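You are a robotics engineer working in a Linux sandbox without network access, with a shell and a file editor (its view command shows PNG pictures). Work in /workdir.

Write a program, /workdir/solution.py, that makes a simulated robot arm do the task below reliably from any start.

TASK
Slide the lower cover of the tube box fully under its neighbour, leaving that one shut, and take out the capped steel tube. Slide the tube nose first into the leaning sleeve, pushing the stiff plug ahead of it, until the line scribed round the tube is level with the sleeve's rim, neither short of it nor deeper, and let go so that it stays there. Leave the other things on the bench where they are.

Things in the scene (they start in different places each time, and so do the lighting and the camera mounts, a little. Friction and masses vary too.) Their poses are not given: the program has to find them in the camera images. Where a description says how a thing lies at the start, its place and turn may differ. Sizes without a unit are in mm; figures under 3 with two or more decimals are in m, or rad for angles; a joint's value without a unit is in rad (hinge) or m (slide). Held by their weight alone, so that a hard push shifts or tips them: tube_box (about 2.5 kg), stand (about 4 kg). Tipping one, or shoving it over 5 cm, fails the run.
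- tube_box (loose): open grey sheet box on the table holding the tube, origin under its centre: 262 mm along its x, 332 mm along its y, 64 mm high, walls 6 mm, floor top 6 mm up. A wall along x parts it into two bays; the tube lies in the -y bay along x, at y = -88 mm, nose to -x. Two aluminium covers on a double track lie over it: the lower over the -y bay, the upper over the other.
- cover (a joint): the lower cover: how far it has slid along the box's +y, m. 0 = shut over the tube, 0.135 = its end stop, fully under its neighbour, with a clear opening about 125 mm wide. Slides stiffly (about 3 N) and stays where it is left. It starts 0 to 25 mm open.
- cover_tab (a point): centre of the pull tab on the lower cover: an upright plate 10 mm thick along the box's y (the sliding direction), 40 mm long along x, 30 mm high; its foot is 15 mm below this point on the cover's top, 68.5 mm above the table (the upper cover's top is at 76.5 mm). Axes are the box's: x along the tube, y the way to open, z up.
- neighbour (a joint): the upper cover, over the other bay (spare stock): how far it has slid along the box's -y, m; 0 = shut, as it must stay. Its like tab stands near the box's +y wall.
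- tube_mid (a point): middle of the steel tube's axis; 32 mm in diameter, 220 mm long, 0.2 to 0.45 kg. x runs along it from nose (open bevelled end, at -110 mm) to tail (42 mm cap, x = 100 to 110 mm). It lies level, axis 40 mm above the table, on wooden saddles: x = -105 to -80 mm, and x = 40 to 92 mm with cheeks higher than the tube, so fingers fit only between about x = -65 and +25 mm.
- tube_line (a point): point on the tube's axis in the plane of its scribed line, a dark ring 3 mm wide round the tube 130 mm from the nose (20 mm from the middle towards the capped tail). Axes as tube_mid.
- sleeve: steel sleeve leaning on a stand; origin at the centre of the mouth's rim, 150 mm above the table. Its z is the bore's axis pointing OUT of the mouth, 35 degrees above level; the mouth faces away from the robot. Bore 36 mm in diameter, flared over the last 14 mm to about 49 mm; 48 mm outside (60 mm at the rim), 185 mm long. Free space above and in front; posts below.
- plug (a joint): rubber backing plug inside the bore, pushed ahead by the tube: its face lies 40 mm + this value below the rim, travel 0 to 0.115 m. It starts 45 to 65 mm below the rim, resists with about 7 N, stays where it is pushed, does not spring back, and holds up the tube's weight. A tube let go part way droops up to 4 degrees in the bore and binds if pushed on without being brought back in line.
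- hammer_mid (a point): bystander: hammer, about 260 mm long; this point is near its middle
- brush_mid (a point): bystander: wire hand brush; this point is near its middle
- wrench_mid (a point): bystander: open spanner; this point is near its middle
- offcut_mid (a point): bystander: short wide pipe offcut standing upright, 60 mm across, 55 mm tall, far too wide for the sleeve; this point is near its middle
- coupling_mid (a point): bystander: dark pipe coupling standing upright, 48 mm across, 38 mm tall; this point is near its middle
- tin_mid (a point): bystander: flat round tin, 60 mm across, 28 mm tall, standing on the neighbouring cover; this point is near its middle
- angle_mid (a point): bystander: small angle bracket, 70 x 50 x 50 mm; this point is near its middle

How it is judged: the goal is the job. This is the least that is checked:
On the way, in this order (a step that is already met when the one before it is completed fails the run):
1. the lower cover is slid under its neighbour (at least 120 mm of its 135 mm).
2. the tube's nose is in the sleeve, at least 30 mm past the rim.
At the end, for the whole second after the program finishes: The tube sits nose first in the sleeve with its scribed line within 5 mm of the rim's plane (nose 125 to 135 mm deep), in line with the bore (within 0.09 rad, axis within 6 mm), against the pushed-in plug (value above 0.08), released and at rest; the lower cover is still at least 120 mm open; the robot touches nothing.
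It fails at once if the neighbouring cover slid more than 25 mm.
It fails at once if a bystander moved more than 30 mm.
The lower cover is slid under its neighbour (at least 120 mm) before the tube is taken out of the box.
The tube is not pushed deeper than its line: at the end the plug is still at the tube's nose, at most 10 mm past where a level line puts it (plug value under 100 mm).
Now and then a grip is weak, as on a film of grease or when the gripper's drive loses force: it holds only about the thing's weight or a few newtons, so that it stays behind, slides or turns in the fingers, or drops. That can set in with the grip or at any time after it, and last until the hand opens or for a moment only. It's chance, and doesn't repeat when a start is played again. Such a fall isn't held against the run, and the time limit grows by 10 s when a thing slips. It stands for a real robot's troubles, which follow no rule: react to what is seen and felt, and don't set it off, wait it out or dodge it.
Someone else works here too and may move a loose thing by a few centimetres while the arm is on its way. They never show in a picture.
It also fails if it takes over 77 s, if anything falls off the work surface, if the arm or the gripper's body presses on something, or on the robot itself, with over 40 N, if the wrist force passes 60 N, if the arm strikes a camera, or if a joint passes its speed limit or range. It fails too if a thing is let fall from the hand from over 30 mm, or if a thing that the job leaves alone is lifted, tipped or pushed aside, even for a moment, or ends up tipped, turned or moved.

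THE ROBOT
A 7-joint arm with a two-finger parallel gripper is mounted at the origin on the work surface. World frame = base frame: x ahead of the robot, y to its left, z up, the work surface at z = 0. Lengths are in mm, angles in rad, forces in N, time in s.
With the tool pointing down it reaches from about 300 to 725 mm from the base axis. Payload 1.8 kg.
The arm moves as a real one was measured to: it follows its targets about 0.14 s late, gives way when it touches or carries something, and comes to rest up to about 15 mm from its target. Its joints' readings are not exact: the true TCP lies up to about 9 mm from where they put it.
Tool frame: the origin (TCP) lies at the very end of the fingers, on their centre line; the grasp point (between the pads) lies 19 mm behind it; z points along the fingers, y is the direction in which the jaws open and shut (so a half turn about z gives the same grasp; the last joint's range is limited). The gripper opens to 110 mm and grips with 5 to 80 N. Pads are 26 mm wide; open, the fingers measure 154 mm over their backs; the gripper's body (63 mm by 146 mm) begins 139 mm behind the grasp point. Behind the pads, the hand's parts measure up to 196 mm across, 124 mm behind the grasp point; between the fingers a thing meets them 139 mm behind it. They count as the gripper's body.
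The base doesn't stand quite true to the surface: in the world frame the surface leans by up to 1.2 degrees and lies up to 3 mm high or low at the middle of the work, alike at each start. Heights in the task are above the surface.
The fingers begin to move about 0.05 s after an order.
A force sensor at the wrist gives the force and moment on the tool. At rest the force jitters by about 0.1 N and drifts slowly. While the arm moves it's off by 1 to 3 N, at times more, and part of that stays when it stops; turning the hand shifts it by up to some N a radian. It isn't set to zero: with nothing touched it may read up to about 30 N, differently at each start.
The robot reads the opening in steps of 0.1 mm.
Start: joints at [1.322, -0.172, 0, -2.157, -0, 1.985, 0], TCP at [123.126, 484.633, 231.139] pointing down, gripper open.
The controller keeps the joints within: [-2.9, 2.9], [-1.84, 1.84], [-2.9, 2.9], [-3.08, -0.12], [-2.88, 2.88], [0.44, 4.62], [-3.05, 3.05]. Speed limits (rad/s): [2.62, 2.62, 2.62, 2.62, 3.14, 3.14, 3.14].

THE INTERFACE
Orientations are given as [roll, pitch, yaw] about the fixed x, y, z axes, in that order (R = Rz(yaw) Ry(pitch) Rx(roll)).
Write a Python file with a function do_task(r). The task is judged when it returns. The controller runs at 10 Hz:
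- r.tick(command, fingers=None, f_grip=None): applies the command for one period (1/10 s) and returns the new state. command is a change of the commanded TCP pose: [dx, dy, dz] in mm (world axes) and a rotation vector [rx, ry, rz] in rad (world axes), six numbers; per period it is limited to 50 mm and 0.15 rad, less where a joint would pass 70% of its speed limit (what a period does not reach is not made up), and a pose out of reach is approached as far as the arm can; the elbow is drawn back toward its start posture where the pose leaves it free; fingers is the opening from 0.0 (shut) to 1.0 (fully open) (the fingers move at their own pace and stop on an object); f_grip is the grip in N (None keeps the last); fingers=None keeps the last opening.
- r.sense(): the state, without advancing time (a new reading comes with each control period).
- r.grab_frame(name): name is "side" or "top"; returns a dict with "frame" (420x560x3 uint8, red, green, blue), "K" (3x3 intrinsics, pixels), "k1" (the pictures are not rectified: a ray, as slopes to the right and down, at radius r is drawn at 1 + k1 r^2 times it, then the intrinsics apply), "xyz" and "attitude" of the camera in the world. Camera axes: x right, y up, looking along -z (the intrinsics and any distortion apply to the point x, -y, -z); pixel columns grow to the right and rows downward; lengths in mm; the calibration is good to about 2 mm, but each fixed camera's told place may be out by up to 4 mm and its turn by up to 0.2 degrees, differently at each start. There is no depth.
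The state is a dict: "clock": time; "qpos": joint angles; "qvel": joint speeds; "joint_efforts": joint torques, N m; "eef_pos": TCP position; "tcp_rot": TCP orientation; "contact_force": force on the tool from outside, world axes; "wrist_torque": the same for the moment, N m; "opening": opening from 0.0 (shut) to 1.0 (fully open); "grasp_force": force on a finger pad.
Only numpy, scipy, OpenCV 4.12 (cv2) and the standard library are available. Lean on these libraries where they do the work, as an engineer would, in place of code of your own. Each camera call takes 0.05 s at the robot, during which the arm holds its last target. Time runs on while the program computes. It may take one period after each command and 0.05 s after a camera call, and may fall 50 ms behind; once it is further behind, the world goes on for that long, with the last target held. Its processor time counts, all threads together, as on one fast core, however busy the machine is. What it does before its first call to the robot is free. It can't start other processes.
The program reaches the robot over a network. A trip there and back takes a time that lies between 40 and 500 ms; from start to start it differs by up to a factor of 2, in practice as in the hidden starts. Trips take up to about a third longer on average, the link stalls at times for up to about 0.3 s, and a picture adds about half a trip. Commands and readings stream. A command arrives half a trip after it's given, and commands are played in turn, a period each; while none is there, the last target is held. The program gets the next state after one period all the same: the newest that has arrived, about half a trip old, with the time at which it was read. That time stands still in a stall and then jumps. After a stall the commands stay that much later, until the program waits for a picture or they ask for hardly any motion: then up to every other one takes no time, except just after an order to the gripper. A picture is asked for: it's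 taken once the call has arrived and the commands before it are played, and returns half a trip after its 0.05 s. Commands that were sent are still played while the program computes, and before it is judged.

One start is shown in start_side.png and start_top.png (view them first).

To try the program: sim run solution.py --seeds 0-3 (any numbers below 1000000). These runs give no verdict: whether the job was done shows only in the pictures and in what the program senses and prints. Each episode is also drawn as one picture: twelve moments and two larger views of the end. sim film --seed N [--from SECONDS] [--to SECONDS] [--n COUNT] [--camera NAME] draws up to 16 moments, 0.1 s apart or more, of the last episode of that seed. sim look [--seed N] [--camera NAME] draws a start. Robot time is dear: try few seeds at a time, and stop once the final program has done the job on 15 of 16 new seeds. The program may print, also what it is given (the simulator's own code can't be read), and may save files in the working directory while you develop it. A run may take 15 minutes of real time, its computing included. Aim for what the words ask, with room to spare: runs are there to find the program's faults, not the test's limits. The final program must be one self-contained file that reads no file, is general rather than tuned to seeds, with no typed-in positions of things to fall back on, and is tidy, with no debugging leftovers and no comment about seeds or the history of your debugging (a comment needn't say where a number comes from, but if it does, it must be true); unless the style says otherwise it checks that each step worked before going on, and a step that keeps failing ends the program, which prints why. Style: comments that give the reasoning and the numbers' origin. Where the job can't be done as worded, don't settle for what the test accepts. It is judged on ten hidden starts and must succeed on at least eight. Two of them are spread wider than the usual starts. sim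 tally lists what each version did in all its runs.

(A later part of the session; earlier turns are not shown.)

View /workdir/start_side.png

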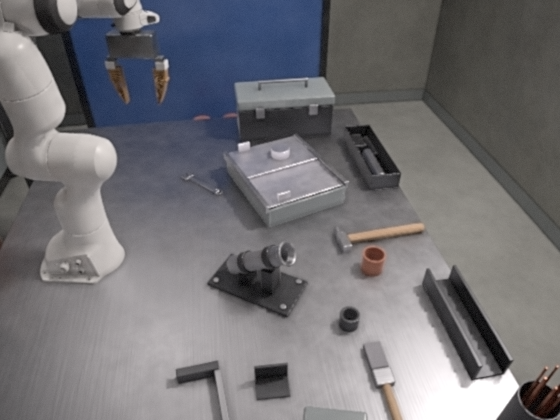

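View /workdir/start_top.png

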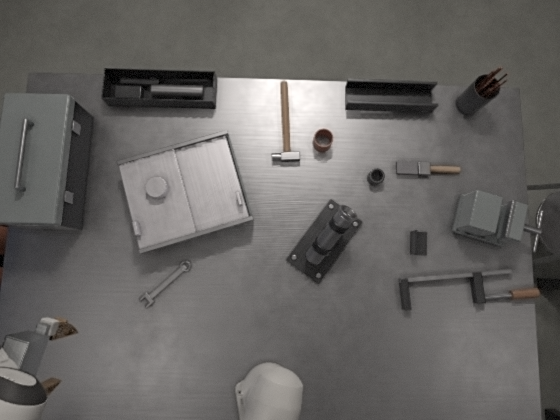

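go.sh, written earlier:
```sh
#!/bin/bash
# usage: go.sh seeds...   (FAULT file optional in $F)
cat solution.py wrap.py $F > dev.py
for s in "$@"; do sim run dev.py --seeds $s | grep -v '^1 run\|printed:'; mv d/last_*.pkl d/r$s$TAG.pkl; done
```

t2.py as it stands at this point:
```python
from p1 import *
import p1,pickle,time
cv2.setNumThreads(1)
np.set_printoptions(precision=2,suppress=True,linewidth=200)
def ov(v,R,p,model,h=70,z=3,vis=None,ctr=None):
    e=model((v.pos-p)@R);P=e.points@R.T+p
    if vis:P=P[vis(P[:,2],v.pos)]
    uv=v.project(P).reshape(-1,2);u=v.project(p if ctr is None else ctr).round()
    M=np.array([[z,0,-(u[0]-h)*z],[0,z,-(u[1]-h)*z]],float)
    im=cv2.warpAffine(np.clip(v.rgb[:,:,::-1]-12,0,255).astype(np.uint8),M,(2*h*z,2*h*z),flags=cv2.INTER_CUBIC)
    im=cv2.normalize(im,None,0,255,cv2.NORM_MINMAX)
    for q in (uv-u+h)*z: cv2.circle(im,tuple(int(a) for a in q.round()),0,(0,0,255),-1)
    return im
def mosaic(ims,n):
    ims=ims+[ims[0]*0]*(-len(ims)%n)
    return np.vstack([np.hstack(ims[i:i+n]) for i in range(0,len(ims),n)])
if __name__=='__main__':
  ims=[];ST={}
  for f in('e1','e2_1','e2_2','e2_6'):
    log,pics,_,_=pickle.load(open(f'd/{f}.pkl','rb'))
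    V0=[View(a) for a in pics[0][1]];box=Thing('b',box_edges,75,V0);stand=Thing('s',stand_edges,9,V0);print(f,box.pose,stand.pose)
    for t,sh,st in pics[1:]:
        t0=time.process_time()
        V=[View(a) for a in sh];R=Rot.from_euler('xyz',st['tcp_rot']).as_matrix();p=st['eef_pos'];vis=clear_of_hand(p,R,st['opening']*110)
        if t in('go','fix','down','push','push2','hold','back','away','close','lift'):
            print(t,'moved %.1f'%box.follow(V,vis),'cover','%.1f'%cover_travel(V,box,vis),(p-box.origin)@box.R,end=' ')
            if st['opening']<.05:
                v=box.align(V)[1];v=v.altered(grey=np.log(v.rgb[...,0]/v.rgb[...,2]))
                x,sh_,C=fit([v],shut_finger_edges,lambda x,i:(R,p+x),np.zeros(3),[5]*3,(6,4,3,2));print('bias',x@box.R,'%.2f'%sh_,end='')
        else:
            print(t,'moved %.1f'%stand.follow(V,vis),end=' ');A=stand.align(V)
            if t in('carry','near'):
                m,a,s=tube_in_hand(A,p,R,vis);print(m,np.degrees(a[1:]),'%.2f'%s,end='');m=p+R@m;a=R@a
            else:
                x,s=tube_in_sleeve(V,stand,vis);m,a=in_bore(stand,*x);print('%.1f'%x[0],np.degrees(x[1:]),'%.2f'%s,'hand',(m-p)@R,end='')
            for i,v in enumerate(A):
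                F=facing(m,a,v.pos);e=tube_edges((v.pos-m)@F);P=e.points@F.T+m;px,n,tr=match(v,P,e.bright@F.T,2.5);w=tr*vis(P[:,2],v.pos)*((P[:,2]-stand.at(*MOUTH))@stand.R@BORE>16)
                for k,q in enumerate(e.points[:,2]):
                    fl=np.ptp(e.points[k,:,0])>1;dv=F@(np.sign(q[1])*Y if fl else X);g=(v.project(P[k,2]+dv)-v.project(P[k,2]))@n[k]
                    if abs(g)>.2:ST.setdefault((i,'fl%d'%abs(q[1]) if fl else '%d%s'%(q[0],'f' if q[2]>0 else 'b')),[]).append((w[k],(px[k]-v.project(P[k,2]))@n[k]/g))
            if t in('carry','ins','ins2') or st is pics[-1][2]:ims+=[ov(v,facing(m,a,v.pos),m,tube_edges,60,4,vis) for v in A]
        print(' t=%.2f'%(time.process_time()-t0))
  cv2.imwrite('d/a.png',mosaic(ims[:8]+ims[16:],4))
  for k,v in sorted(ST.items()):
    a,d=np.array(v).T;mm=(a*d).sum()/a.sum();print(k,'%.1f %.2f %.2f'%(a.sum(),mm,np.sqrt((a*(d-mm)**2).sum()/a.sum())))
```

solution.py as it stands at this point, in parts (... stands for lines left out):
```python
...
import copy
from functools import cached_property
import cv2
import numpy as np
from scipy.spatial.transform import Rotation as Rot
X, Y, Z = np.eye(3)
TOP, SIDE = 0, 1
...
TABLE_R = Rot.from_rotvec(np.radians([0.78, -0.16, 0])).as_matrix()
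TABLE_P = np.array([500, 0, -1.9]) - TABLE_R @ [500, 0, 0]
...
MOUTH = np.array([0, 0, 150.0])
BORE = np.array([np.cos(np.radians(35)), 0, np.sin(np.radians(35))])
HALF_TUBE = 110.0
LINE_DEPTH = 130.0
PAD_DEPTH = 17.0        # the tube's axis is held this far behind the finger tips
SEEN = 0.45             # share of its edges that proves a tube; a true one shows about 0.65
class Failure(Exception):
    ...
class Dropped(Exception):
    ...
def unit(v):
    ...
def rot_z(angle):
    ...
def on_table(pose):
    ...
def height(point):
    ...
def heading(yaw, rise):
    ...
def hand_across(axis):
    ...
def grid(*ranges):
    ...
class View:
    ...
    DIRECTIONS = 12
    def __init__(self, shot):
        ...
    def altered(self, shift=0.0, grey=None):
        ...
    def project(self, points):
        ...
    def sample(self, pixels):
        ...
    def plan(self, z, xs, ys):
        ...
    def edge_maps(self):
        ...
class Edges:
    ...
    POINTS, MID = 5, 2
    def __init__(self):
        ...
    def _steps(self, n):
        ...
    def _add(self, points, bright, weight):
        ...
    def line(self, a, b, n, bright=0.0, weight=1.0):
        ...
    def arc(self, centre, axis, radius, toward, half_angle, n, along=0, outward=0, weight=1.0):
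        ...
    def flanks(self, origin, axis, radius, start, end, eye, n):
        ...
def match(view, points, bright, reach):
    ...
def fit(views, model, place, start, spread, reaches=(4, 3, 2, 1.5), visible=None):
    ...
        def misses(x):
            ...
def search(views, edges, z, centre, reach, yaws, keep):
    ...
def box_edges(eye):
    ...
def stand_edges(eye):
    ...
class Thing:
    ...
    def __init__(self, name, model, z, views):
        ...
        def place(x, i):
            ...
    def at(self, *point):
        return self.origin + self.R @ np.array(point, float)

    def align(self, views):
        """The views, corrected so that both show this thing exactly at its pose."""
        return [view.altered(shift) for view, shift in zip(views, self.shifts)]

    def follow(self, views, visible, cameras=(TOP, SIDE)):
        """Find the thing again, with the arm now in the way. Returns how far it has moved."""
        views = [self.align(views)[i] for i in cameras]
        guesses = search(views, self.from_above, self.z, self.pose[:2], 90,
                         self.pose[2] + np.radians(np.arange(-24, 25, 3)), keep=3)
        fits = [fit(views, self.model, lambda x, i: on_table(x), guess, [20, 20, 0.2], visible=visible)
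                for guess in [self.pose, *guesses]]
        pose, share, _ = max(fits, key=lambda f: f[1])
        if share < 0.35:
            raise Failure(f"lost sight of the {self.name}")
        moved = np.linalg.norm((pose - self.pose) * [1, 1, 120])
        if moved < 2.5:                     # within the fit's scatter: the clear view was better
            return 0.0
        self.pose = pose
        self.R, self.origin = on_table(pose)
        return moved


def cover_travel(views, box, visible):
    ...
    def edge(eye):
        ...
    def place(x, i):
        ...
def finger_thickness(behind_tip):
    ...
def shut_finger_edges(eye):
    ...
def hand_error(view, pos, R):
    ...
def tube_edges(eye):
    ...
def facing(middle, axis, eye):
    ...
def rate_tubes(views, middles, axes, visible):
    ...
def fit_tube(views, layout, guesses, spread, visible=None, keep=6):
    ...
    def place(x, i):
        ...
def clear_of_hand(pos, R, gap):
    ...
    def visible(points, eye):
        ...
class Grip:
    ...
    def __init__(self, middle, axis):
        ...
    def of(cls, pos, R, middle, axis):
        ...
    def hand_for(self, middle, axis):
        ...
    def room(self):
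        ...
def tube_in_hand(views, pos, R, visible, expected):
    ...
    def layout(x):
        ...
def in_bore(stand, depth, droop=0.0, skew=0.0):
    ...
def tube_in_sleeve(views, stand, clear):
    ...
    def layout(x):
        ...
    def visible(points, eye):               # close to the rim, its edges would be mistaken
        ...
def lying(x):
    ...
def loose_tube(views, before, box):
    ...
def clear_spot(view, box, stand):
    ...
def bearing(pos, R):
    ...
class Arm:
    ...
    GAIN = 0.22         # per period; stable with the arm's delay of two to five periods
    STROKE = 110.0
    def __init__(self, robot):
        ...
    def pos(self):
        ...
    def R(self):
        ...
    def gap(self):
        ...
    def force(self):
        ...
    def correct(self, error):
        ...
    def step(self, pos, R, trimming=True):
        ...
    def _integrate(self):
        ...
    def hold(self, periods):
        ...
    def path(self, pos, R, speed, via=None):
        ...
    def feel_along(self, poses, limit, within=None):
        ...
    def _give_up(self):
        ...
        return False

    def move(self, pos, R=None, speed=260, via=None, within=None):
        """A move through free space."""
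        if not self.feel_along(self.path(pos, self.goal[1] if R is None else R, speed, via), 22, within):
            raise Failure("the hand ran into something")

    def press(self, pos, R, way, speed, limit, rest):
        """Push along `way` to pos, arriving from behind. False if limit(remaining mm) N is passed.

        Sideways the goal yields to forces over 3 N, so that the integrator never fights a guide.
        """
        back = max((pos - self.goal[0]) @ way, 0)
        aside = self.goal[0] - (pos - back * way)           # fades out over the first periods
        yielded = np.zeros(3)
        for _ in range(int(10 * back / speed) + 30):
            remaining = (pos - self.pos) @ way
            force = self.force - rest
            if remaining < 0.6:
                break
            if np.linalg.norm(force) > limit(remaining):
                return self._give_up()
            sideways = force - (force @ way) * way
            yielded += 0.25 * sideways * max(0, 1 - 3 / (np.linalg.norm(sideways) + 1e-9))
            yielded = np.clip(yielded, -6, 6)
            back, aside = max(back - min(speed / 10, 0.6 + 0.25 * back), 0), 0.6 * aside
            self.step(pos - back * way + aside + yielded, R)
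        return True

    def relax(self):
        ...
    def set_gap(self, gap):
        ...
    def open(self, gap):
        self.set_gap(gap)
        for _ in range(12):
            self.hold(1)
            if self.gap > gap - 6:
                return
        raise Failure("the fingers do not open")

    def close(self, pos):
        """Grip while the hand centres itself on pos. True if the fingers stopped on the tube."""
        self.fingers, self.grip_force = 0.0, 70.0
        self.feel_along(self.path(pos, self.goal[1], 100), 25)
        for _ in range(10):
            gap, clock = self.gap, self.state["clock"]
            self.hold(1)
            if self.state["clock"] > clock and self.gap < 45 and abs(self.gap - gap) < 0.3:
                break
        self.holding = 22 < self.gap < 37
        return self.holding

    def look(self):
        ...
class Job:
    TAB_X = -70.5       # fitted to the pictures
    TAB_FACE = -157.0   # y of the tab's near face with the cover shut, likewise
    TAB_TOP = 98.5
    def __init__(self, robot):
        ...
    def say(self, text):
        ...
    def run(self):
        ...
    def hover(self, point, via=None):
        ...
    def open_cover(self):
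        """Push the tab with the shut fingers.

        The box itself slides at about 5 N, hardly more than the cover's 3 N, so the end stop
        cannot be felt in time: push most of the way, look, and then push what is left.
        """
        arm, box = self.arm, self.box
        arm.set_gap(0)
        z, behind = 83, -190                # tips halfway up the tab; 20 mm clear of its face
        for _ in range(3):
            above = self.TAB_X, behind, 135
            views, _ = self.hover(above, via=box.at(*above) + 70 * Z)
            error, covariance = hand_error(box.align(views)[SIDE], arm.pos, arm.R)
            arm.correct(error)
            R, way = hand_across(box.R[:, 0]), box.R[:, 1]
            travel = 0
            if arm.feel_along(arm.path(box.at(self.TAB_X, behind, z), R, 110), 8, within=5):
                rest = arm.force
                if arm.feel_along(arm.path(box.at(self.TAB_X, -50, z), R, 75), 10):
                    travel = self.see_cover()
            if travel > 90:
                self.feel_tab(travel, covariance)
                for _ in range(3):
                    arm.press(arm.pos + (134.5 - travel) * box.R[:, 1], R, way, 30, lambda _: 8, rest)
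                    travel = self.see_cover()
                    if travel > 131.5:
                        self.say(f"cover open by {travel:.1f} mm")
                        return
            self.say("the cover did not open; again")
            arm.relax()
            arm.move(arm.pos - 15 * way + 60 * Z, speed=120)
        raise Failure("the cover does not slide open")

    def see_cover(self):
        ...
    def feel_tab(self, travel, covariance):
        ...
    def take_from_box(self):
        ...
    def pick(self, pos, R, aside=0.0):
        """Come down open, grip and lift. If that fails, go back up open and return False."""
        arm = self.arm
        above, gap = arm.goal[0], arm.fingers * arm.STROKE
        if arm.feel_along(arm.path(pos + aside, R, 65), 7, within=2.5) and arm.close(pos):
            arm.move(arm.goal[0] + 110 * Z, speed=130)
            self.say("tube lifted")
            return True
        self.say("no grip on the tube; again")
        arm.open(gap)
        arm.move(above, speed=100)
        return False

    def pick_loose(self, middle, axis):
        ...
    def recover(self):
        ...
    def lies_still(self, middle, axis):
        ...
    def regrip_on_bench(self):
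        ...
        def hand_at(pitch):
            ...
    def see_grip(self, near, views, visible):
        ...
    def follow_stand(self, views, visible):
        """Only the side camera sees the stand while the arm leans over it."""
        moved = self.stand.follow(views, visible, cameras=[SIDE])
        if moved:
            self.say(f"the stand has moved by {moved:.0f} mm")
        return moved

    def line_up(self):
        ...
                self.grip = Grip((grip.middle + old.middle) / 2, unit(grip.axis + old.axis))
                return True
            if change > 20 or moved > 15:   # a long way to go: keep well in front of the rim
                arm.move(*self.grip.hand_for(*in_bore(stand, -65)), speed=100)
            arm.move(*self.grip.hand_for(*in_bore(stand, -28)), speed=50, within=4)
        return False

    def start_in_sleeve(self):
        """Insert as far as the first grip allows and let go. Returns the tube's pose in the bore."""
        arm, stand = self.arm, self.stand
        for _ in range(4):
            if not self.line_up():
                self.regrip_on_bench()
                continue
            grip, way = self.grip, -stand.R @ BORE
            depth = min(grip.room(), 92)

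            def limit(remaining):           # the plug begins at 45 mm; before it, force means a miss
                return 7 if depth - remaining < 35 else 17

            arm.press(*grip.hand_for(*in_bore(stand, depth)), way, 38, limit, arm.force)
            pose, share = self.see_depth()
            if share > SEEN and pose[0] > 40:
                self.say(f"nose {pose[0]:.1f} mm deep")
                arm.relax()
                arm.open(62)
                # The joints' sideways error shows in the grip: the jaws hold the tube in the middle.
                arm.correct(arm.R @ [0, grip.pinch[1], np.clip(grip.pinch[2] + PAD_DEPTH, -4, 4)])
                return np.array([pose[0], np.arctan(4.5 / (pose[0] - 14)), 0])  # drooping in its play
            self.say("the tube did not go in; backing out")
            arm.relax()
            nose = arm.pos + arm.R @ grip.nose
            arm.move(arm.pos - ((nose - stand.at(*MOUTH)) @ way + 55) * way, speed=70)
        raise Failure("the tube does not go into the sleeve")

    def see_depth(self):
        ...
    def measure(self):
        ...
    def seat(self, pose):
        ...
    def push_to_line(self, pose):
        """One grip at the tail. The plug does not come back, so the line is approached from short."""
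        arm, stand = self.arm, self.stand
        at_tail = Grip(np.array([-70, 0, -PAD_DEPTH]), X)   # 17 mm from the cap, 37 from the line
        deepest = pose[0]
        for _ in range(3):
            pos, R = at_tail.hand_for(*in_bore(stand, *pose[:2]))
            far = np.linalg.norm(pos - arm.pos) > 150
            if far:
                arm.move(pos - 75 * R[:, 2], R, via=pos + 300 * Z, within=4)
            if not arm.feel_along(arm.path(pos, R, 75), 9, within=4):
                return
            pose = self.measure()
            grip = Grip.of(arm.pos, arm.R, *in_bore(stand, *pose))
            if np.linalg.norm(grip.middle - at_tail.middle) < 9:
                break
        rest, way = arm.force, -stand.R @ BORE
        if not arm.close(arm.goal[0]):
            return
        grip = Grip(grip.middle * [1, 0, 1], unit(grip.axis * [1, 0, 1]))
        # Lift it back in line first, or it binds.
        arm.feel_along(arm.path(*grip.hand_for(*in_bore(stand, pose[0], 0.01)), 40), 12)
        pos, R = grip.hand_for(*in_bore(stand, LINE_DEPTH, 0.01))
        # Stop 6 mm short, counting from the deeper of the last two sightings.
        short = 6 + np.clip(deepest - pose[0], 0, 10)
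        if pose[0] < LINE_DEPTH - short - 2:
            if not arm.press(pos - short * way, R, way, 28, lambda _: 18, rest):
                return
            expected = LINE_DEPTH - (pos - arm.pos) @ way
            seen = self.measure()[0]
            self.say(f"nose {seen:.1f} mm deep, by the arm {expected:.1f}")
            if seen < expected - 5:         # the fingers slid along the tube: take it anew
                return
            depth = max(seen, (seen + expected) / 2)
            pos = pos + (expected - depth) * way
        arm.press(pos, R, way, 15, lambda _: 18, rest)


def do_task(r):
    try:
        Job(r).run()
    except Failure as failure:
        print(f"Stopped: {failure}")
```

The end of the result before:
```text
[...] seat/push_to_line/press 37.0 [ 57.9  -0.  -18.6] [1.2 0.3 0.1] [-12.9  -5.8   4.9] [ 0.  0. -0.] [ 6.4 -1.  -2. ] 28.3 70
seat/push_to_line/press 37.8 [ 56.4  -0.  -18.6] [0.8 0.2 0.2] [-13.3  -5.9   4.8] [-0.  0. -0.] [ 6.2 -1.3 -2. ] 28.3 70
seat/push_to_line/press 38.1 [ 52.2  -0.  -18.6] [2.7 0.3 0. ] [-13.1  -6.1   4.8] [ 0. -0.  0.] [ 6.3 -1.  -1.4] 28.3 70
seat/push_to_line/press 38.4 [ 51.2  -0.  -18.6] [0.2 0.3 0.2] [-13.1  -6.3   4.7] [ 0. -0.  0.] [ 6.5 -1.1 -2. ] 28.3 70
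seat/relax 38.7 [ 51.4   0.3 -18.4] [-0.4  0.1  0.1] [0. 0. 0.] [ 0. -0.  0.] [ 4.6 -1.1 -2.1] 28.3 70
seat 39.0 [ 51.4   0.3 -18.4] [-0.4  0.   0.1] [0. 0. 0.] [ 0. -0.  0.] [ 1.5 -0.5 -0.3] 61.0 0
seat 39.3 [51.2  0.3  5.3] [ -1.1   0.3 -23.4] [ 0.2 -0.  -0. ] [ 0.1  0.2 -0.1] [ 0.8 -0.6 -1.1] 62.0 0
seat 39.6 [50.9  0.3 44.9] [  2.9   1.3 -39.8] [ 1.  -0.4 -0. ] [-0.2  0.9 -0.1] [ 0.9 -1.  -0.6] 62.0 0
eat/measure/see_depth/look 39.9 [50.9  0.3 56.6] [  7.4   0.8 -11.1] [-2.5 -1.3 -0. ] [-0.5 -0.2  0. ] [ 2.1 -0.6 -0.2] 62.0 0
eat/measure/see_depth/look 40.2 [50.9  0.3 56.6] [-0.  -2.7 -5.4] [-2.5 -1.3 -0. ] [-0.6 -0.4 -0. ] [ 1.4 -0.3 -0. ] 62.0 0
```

```bash
cd /workdir; cat > chk.py <<'E'
import pickle,sys
from solution import *
np.set_printoptions(precision=1,suppress=True,linewidth=220)
exec("def ov"+open('t2.py').read().split("def ov")[1].split("if __name__")[0])
ims=[]
for sd in sys.argv[1:]:
    log,pics,th=pickle.load(open(f'd/r{sd}.pkl','rb'))
    L=[(pics[k][0],[View(pics[k][2]),View(pics[k+1][2])],pics[k][3],pics[k][4]) for k in range(0,len(pics),2)]
    box=Thing('b',box_edges,75,L[0][1]);stand=Thing('s',stand_edges,9,L[0][1]);o=[];o2=[]
    for w,V,st,b in L[1:]:
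        R=Rot.from_euler('xyz',st['tcp_rot']).as_matrix();p=st['eef_pos']+b;vis=clear_of_hand(p,R,st['opening']*110)
        for t,out,ok in((box,o,'sleeve' not in w and 'seat' not in w or V is L[-1][1]),(stand,o2,'sleeve' in w or 'seat' in w)):
            if ok:
                x,sh,_=fit(t.align(V)[1:],t.model,lambda x,i:on_table(x),th['box' if t is box else 'stand'][0],[20,20,.2],(5,4,3,2,1.5),visible=vis)
                out.append('(%.1f %.1f %.1f|%.2f)'%(*((x[:2]-t.pose[:2])@rot_z(t.pose[2])[:2,:2]),np.degrees(x[2]-t.pose[2]),sh))
    print(sd,'box',*o);print(sd,'stand',*o2)
    stand.pose=th['stand'][0];stand.R,stand.origin=on_table(stand.pose)
    x,sh=tube_in_sleeve(V,stand,vis);v=stand.align(V)[1]
    def rim(eye):
        e=Edges();e.arc(MOUTH,BORE,16,eye-MOUTH,1.4,1);return e
    im=ov(v,stand.R,stand.origin,rim,26,9,ctr=stand.at(*(MOUTH+20*BORE)));P=rim((v.pos-stand.origin)@stand.R).points[0]@stand.R.T+stand.origin
    for q in (v.project(P)-v.project(stand.at(*(MOUTH+20*BORE))).round()+26)*9:cv2.circle(im,tuple(int(a) for a in q),2,(0,0,255),-1)
    cv2.putText(im,'%s %.1f %.1f %.2f'%(sd,x[0],np.degrees(x[1]),sh),(5,20),0,.7,(0,255,255),2);ims.append(im)
cv2.imwrite('d/a.png',mosaic(ims,4))
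E
OMP_NUM_THREADS=1 python3 chk.py 0 2 3
```

View /workdir/d/a.png

```text
0 box (0.1 -0.3 0.0|0.76) (-0.0 -0.6 -0.0|0.75) (-0.1 -0.4 -0.1|0.73) (-0.1 -0.7 -0.1|0.72) (0.5 -2.1 -0.1|0.63)
0 stand (0.1 0.1 -0.0|0.77) (0.1 -0.1 -0.0|0.75) (-5.0 0.6 0.3|0.77) (-5.1 0.5 0.2|0.77) (-5.1 0.6 0.2|0.75) (-5.2 0.6 0.3|0.75)
2 box (0.1 -0.4 -0.0|0.82) (-0.0 -0.2 0.0|0.80) (-0.1 0.0 0.0|0.79) (-0.1 -0.1 -0.1|0.78) (0.9 -0.7 -0.5|0.69)
2 stand (18.5 -2.3 -0.1|0.73) (18.7 -2.2 -0.0|0.73) (18.8 -2.0 0.1|0.74) (18.6 -2.4 -0.0|0.73) (18.7 -2.2 0.0|0.73) (18.7 -2.2 0.1|0.71)
3 box (0.1 1.4 -0.1|0.73) (0.1 -0.2 0.1|0.74) (0.1 -0.4 0.1|0.72) (0.1 0.0 0.1|0.76) (0.5 -2.1 0.1|0.62)
3 stand (-16.3 19.0 0.1|0.74) (-16.1 19.1 0.2|0.75) (-16.2 19.1 0.1|0.77) (-16.2 19.4 0.2|0.75) (-16.3 19.4 0.2|0.76) (-16.2 19.6 0.3|0.76)
```

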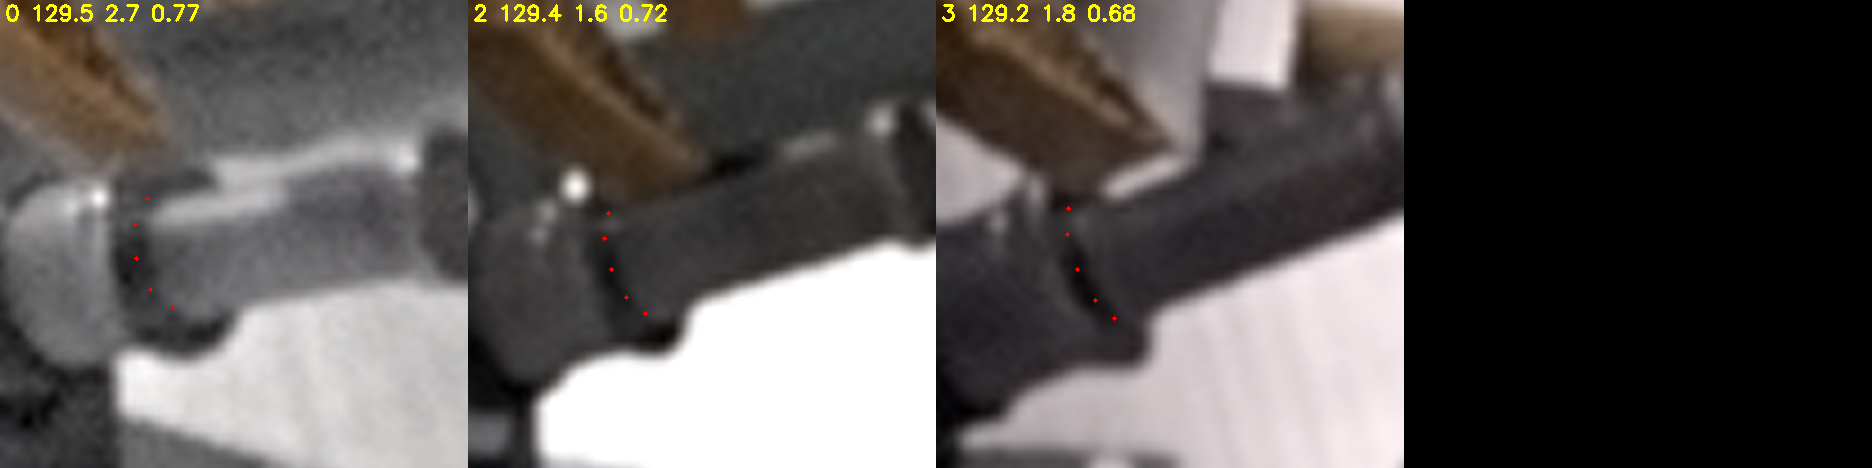

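```bash
cd /workdir; cat > ed.py <<'E'
s=open('solution.py').read()
def rep(a,b):
    global s
    assert s.count(a)==1,(s.count(a),a); s=s.replace(a,b)
def save(): open('solution.py','w').write(s)
E
python3 - <<'E'
exec(open('ed.py').read())
rep("cameras=(TOP, SIDE)):","cameras=(TOP, SIDE), scatter=2.5):")
rep("if moved < 2.5:                     # within the fit's scatter: the clear view was better","if moved < scatter:                 # no real move: the earlier, clear view was better")
rep("cameras=[SIDE])\n        if moved:","cameras=[SIDE], scatter=1.2)\n        if moved > 2.5:")
rep('''    def press(self, pos, R, way, speed, limit, rest):
        """Push along `way` to pos, arriving from behind. False if limit(remaining mm) N is passed.

        Sideways the goal yields to forces over 3 N, so that the integrator never fights a guide.
        """''','''    def press(self, pos, R, way, speed, limit, rest):
        """Push along `way` to pos, arriving from behind. False if limit(remaining mm) N is passed.

        Sideways the goal yields to forces over 2.5 N from `rest`, so that the integrator never
        fights a guide.
        """''')
rep("1 - 3 / (np","1 - 2.5 / (np")
rep('''        """Grip while the hand centres itself on pos. True if the fingers stopped on the tube."""
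        self.fingers, self.grip_force = 0.0, 70.0
        self.feel_along(self.path(pos, self.goal[1], 100), 25)
        for _ in range(10):''','''        """Grip. True if the fingers stopped on the tube."""
        self.fingers, self.grip_force = 0.0, 70.0
        for _ in range(14):''')
rep("def close(self, pos):","def close(self):")
rep("if not arm.close(arm.goal[0]):","if not arm.close():")
rep('''        if arm.feel_along(arm.path(pos + aside, R, 65), 7, within=2.5) and arm.close(pos):
            arm.move(arm.goal[0] + 110 * Z, speed=130)
            self.say("tube lifted")
            return True
''','''        if arm.feel_along(arm.path(pos + aside, R, 65), 7, within=4):
            arm.set_gap(46)                 # centre first, or the jaws drag the tube and the box
            arm.feel_along(arm.path(pos, R, 40), 7, within=2)
            if arm.close():
                arm.move(arm.goal[0] + 110 * Z, speed=130)
                self.say("tube lifted")
                return True
''')
rep('''            arm.press(*grip.hand_for(*in_bore(stand, depth)), way, 38, limit, arm.force)
''','''            self.push_tube(grip, depth, 30, limit, arm.force)
''')
rep('''    def start_in_sleeve(self):''','''    def push_tube(self, grip, depth, speed, limit, rest):
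        """Push the tube to a depth, riding on the floor of the bore.

        The plug's 7 N is close to what slides the stand. A tube that rubs the roof of the bore
        adds to that and lifts the stand; one that rests on the floor holds the stand down.
        """
        way = -self.stand.R @ BORE
        up = -hand_across(-way)[:, 2]
        pos, R = grip.hand_for(*in_bore(self.stand, depth, 0.01))
        return self.arm.press(pos - 1.5 * up, R, way, speed, limit, rest + 1.5 * up)

    def start_in_sleeve(self):''')
i=s.index("        pos, R = grip.hand_for(*in_bore(stand, LINE_DEPTH, 0.01))");j=s.index("def do_task")
s=s[:i]+'''        # Stop 6 mm short, counting from the deeper of the last two sightings, and look again.
        depth = LINE_DEPTH - 6 - np.clip(deepest - pose[0], 0, 10)
        error = 0.0
        if pose[0] < depth - 2:
            if not self.push_tube(grip, depth, 24, lambda _: 18, rest):
                return
            seen = self.measure()[0]
            expected = (arm.pos + arm.R @ grip.nose - stand.at(*MOUTH)) @ -(stand.R @ BORE)
            self.say(f"nose {seen:.1f} mm deep, by the arm {expected:.1f}")
            if seen < expected - 5:         # the fingers slid along the tube: take it anew
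                return
            error = max(seen - expected, (seen - expected) / 2)     # in doubt, believe the deeper
        self.push_tube(grip, LINE_DEPTH - error, 15, lambda _: 18, rest)


'''+s[j:]
rep("rest, way = arm.force, -stand.R @ BORE","rest = arm.force")
save()
E
sed -i 's/^for s in.*/for s in "$@"; do sim run dev.py --seeds $s | grep -v "^1 run\\|printed:\\|drawn"; mv d\/last_*.pkl d\/r$s$TAG.pkl; done/' go.sh; ./go.sh 0 4 5 7 8 9; sim tally | tail -2; OMP_NUM_THREADS=1 python3 chk.py 0 4 5 7 8 9
```

```text
seed 0: ran (43.13 s, 2.53 s of it while the program computed)
  peaks (forces smoothed over 0.04 s; joint_speed as a share of its limit): {'wrist_N': 7.98, 'joint_speed': 0.23}
      9.9 s  cover open by 132.9 mm
     17.2 s  tube lifted
     29.8 s  nose 83.6 mm deep
     38.1 s  nose 123.1 mm deep, by the arm 123.8
     41.4 s  let go with the nose 130.2 mm deep
    bias [-2.7 -3.4 -1.2]
seed 4: ran (42.02 s, 2.53 s of it while the program computed)
  peaks (forces smoothed over 0.04 s; joint_speed as a share of its limit): {'wrist_N': 6.12, 'joint_speed': 0.24}
     10.7 s  cover open by 135.0 mm
     18.4 s  tube lifted
     29.6 s  nose 87.5 mm deep
     37.0 s  nose 129.1 mm deep, by the arm 128.5
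     40.2 s  let go with the nose 130.6 mm deep
    bias [-6.5 -2.4  2.5]
seed 5: ran (42.23 s, 1.82 s of it while the program computed)
  peaks (forces smoothed over 0.04 s; joint_speed as a share of its limit): {'wrist_N': 6.66, 'joint_speed': 0.23}
      9.4 s  cover open by 134.0 mm
     16.8 s  tube lifted
     29.5 s  nose 93.4 mm deep
     36.8 s  nose 126.7 mm deep, by the arm 125.7
     40.5 s  let go with the nose 131.2 mm deep
    bias [-0.2 -1.7 -0.8]
seed 7: ran (43.81 s, 2.42 s of it while the program computed)
  peaks (forces smoothed over 0.04 s; joint_speed as a share of its limit): {'wrist_N': 5.98, 'joint_speed': 0.22}
     11.0 s  cover open by 134.5 mm
     18.3 s  tube lifted
     30.8 s  nose 87.0 mm deep
     38.6 s  nose 123.3 mm deep, by the arm 123.8
     42.1 s  let go with the nose 129.8 mm deep
    bias [-1.9 -0.5 -2.8]
seed 8: ran (56.32 s, 3.73 s of it while the program computed)
  peaks (forces smoothed over 0.04 s; joint_speed as a share of its limit): {'wrist_N': 6.85, 'joint_speed': 0.23}
     11.8 s  cover open by 134.5 mm
     18.5 s  tube lifted
     31.8 s  nose 87.8 mm deep
     41.7 s  nose 117.4 mm deep, by the arm 123.0
     44.4 s  let go with the nose 117.1 mm deep
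     51.6 s  nose 124.8 mm deep, by the arm 124.9
     54.6 s  let go with the nose 130.4 mm deep
    bias [-5.6 -4.2 -1.4]
seed 9: ran (43.22 s, 2.85 s of it while the program computed)
  peaks (forces smoothed over 0.04 s; joint_speed as a share of its limit): {'wrist_N': 6.27, 'joint_speed': 0.26}
     10.3 s  cover open by 134.7 mm
     17.9 s  tube lifted
     30.2 s  nose 86.4 mm deep
     38.1 s  nose 124.9 mm deep, by the arm 124.9
     41.5 s  let go with the nose 130.3 mm deep
    bias [-3.4  2.1 -3. ]
version 6, dev.py: 6 runs, on seeds 0,4-5,7-9; peak wrist force 8 N, highest fall 1 mm, largest shift of a thing to be left alone 1 mm
The program as it stands hasn't run.
0 box (0.0 -0.8 -0.0|0.75) (-0.0 -0.6 -0.0|0.75) (0.0 -0.5 -0.1|0.73) (-0.2 -0.7 -0.0|0.72) (0.2 0.9 -0.1|0.62)
0 stand (0.0 -0.0 -0.1|0.77) (0.1 -0.1 -0.0|0.75) (-0.0 -0.5 -0.2|0.77) (0.3 -0.2 -0.1|0.74) (0.2 -0.4 -0.2|0.76) (0.1 -0.2 -0.1|0.76)
4 box (0.1 -0.0 -0.0|0.69) (-0.3 -0.2 0.0|0.72) (-0.6 0.0 0.0|0.74) (-0.3 0.7 -0.0|0.76) (-0.5 -0.6 -0.1|0.72)
4 stand (-0.0 0.1 0.2|0.80) (-0.0 0.1 0.1|0.80) (-0.0 0.1 0.1|0.80) (-0.0 0.3 0.2|0.80) (-0.1 0.2 0.2|0.81) (-0.1 0.2 0.2|0.79)
5 box (0.4 0.7 -0.2|0.72) (-0.2 -1.1 -0.1|0.78) (-0.5 -1.1 -0.2|0.81) (-0.4 -1.0 -0.1|0.79) (-0.4 -1.9 0.0|0.51)
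5 stand (0.1 -0.1 0.0|0.80) (0.1 0.3 0.1|0.79) (0.2 0.2 0.0|0.77) (0.2 0.2 0.1|0.80) (-0.0 0.4 0.2|0.78) (-0.1 0.2 0.1|0.78)
7 box (-0.2 0.2 0.2|0.69) (-0.1 0.4 0.3|0.73) (-0.3 0.7 0.3|0.72) (0.5 0.6 0.2|0.69) (1.9 0.7 -0.2|0.39)
7 stand (-0.1 0.2 0.2|0.76) (0.0 0.2 0.2|0.76) (0.1 0.3 0.2|0.78) (0.0 0.3 0.2|0.80) (0.2 0.3 0.1|0.78) (0.1 0.3 0.2|0.79)
8 box (-0.1 -0.2 0.1|0.70) (0.2 -1.4 0.0|0.77) (0.4 -0.9 0.0|0.74) (0.3 -0.9 0.0|0.70) (-0.5 -0.0 0.3|0.65)
8 stand (-0.0 0.0 0.0|0.77) (-0.1 -0.0 -0.1|0.77) (0.1 -0.1 0.0|0.80) (-0.1 -0.1 0.0|0.77) (-0.1 -0.0 0.1|0.80) (0.0 -0.1 -0.0|0.81) (-0.1 -0.1 0.0|0.79) (0.1 -0.0 0.0|0.81) (-0.1 -0.0 0.0|0.81)
9 box (-0.0 0.4 0.1|0.75) (-0.3 -1.1 0.0|0.77) (-0.3 -1.4 0.0|0.76) (-0.2 -1.4 0.1|0.70) (-0.4 -0.9 -0.1|0.67)
9 stand (-0.1 0.1 0.0|0.77) (-0.0 0.1 0.1|0.75) (-0.1 -0.0 0.1|0.77) (0.1 -0.0 0.1|0.76) (-0.1 0.1 0.1|0.76) (-0.1 0.1 0.1|0.76)
```

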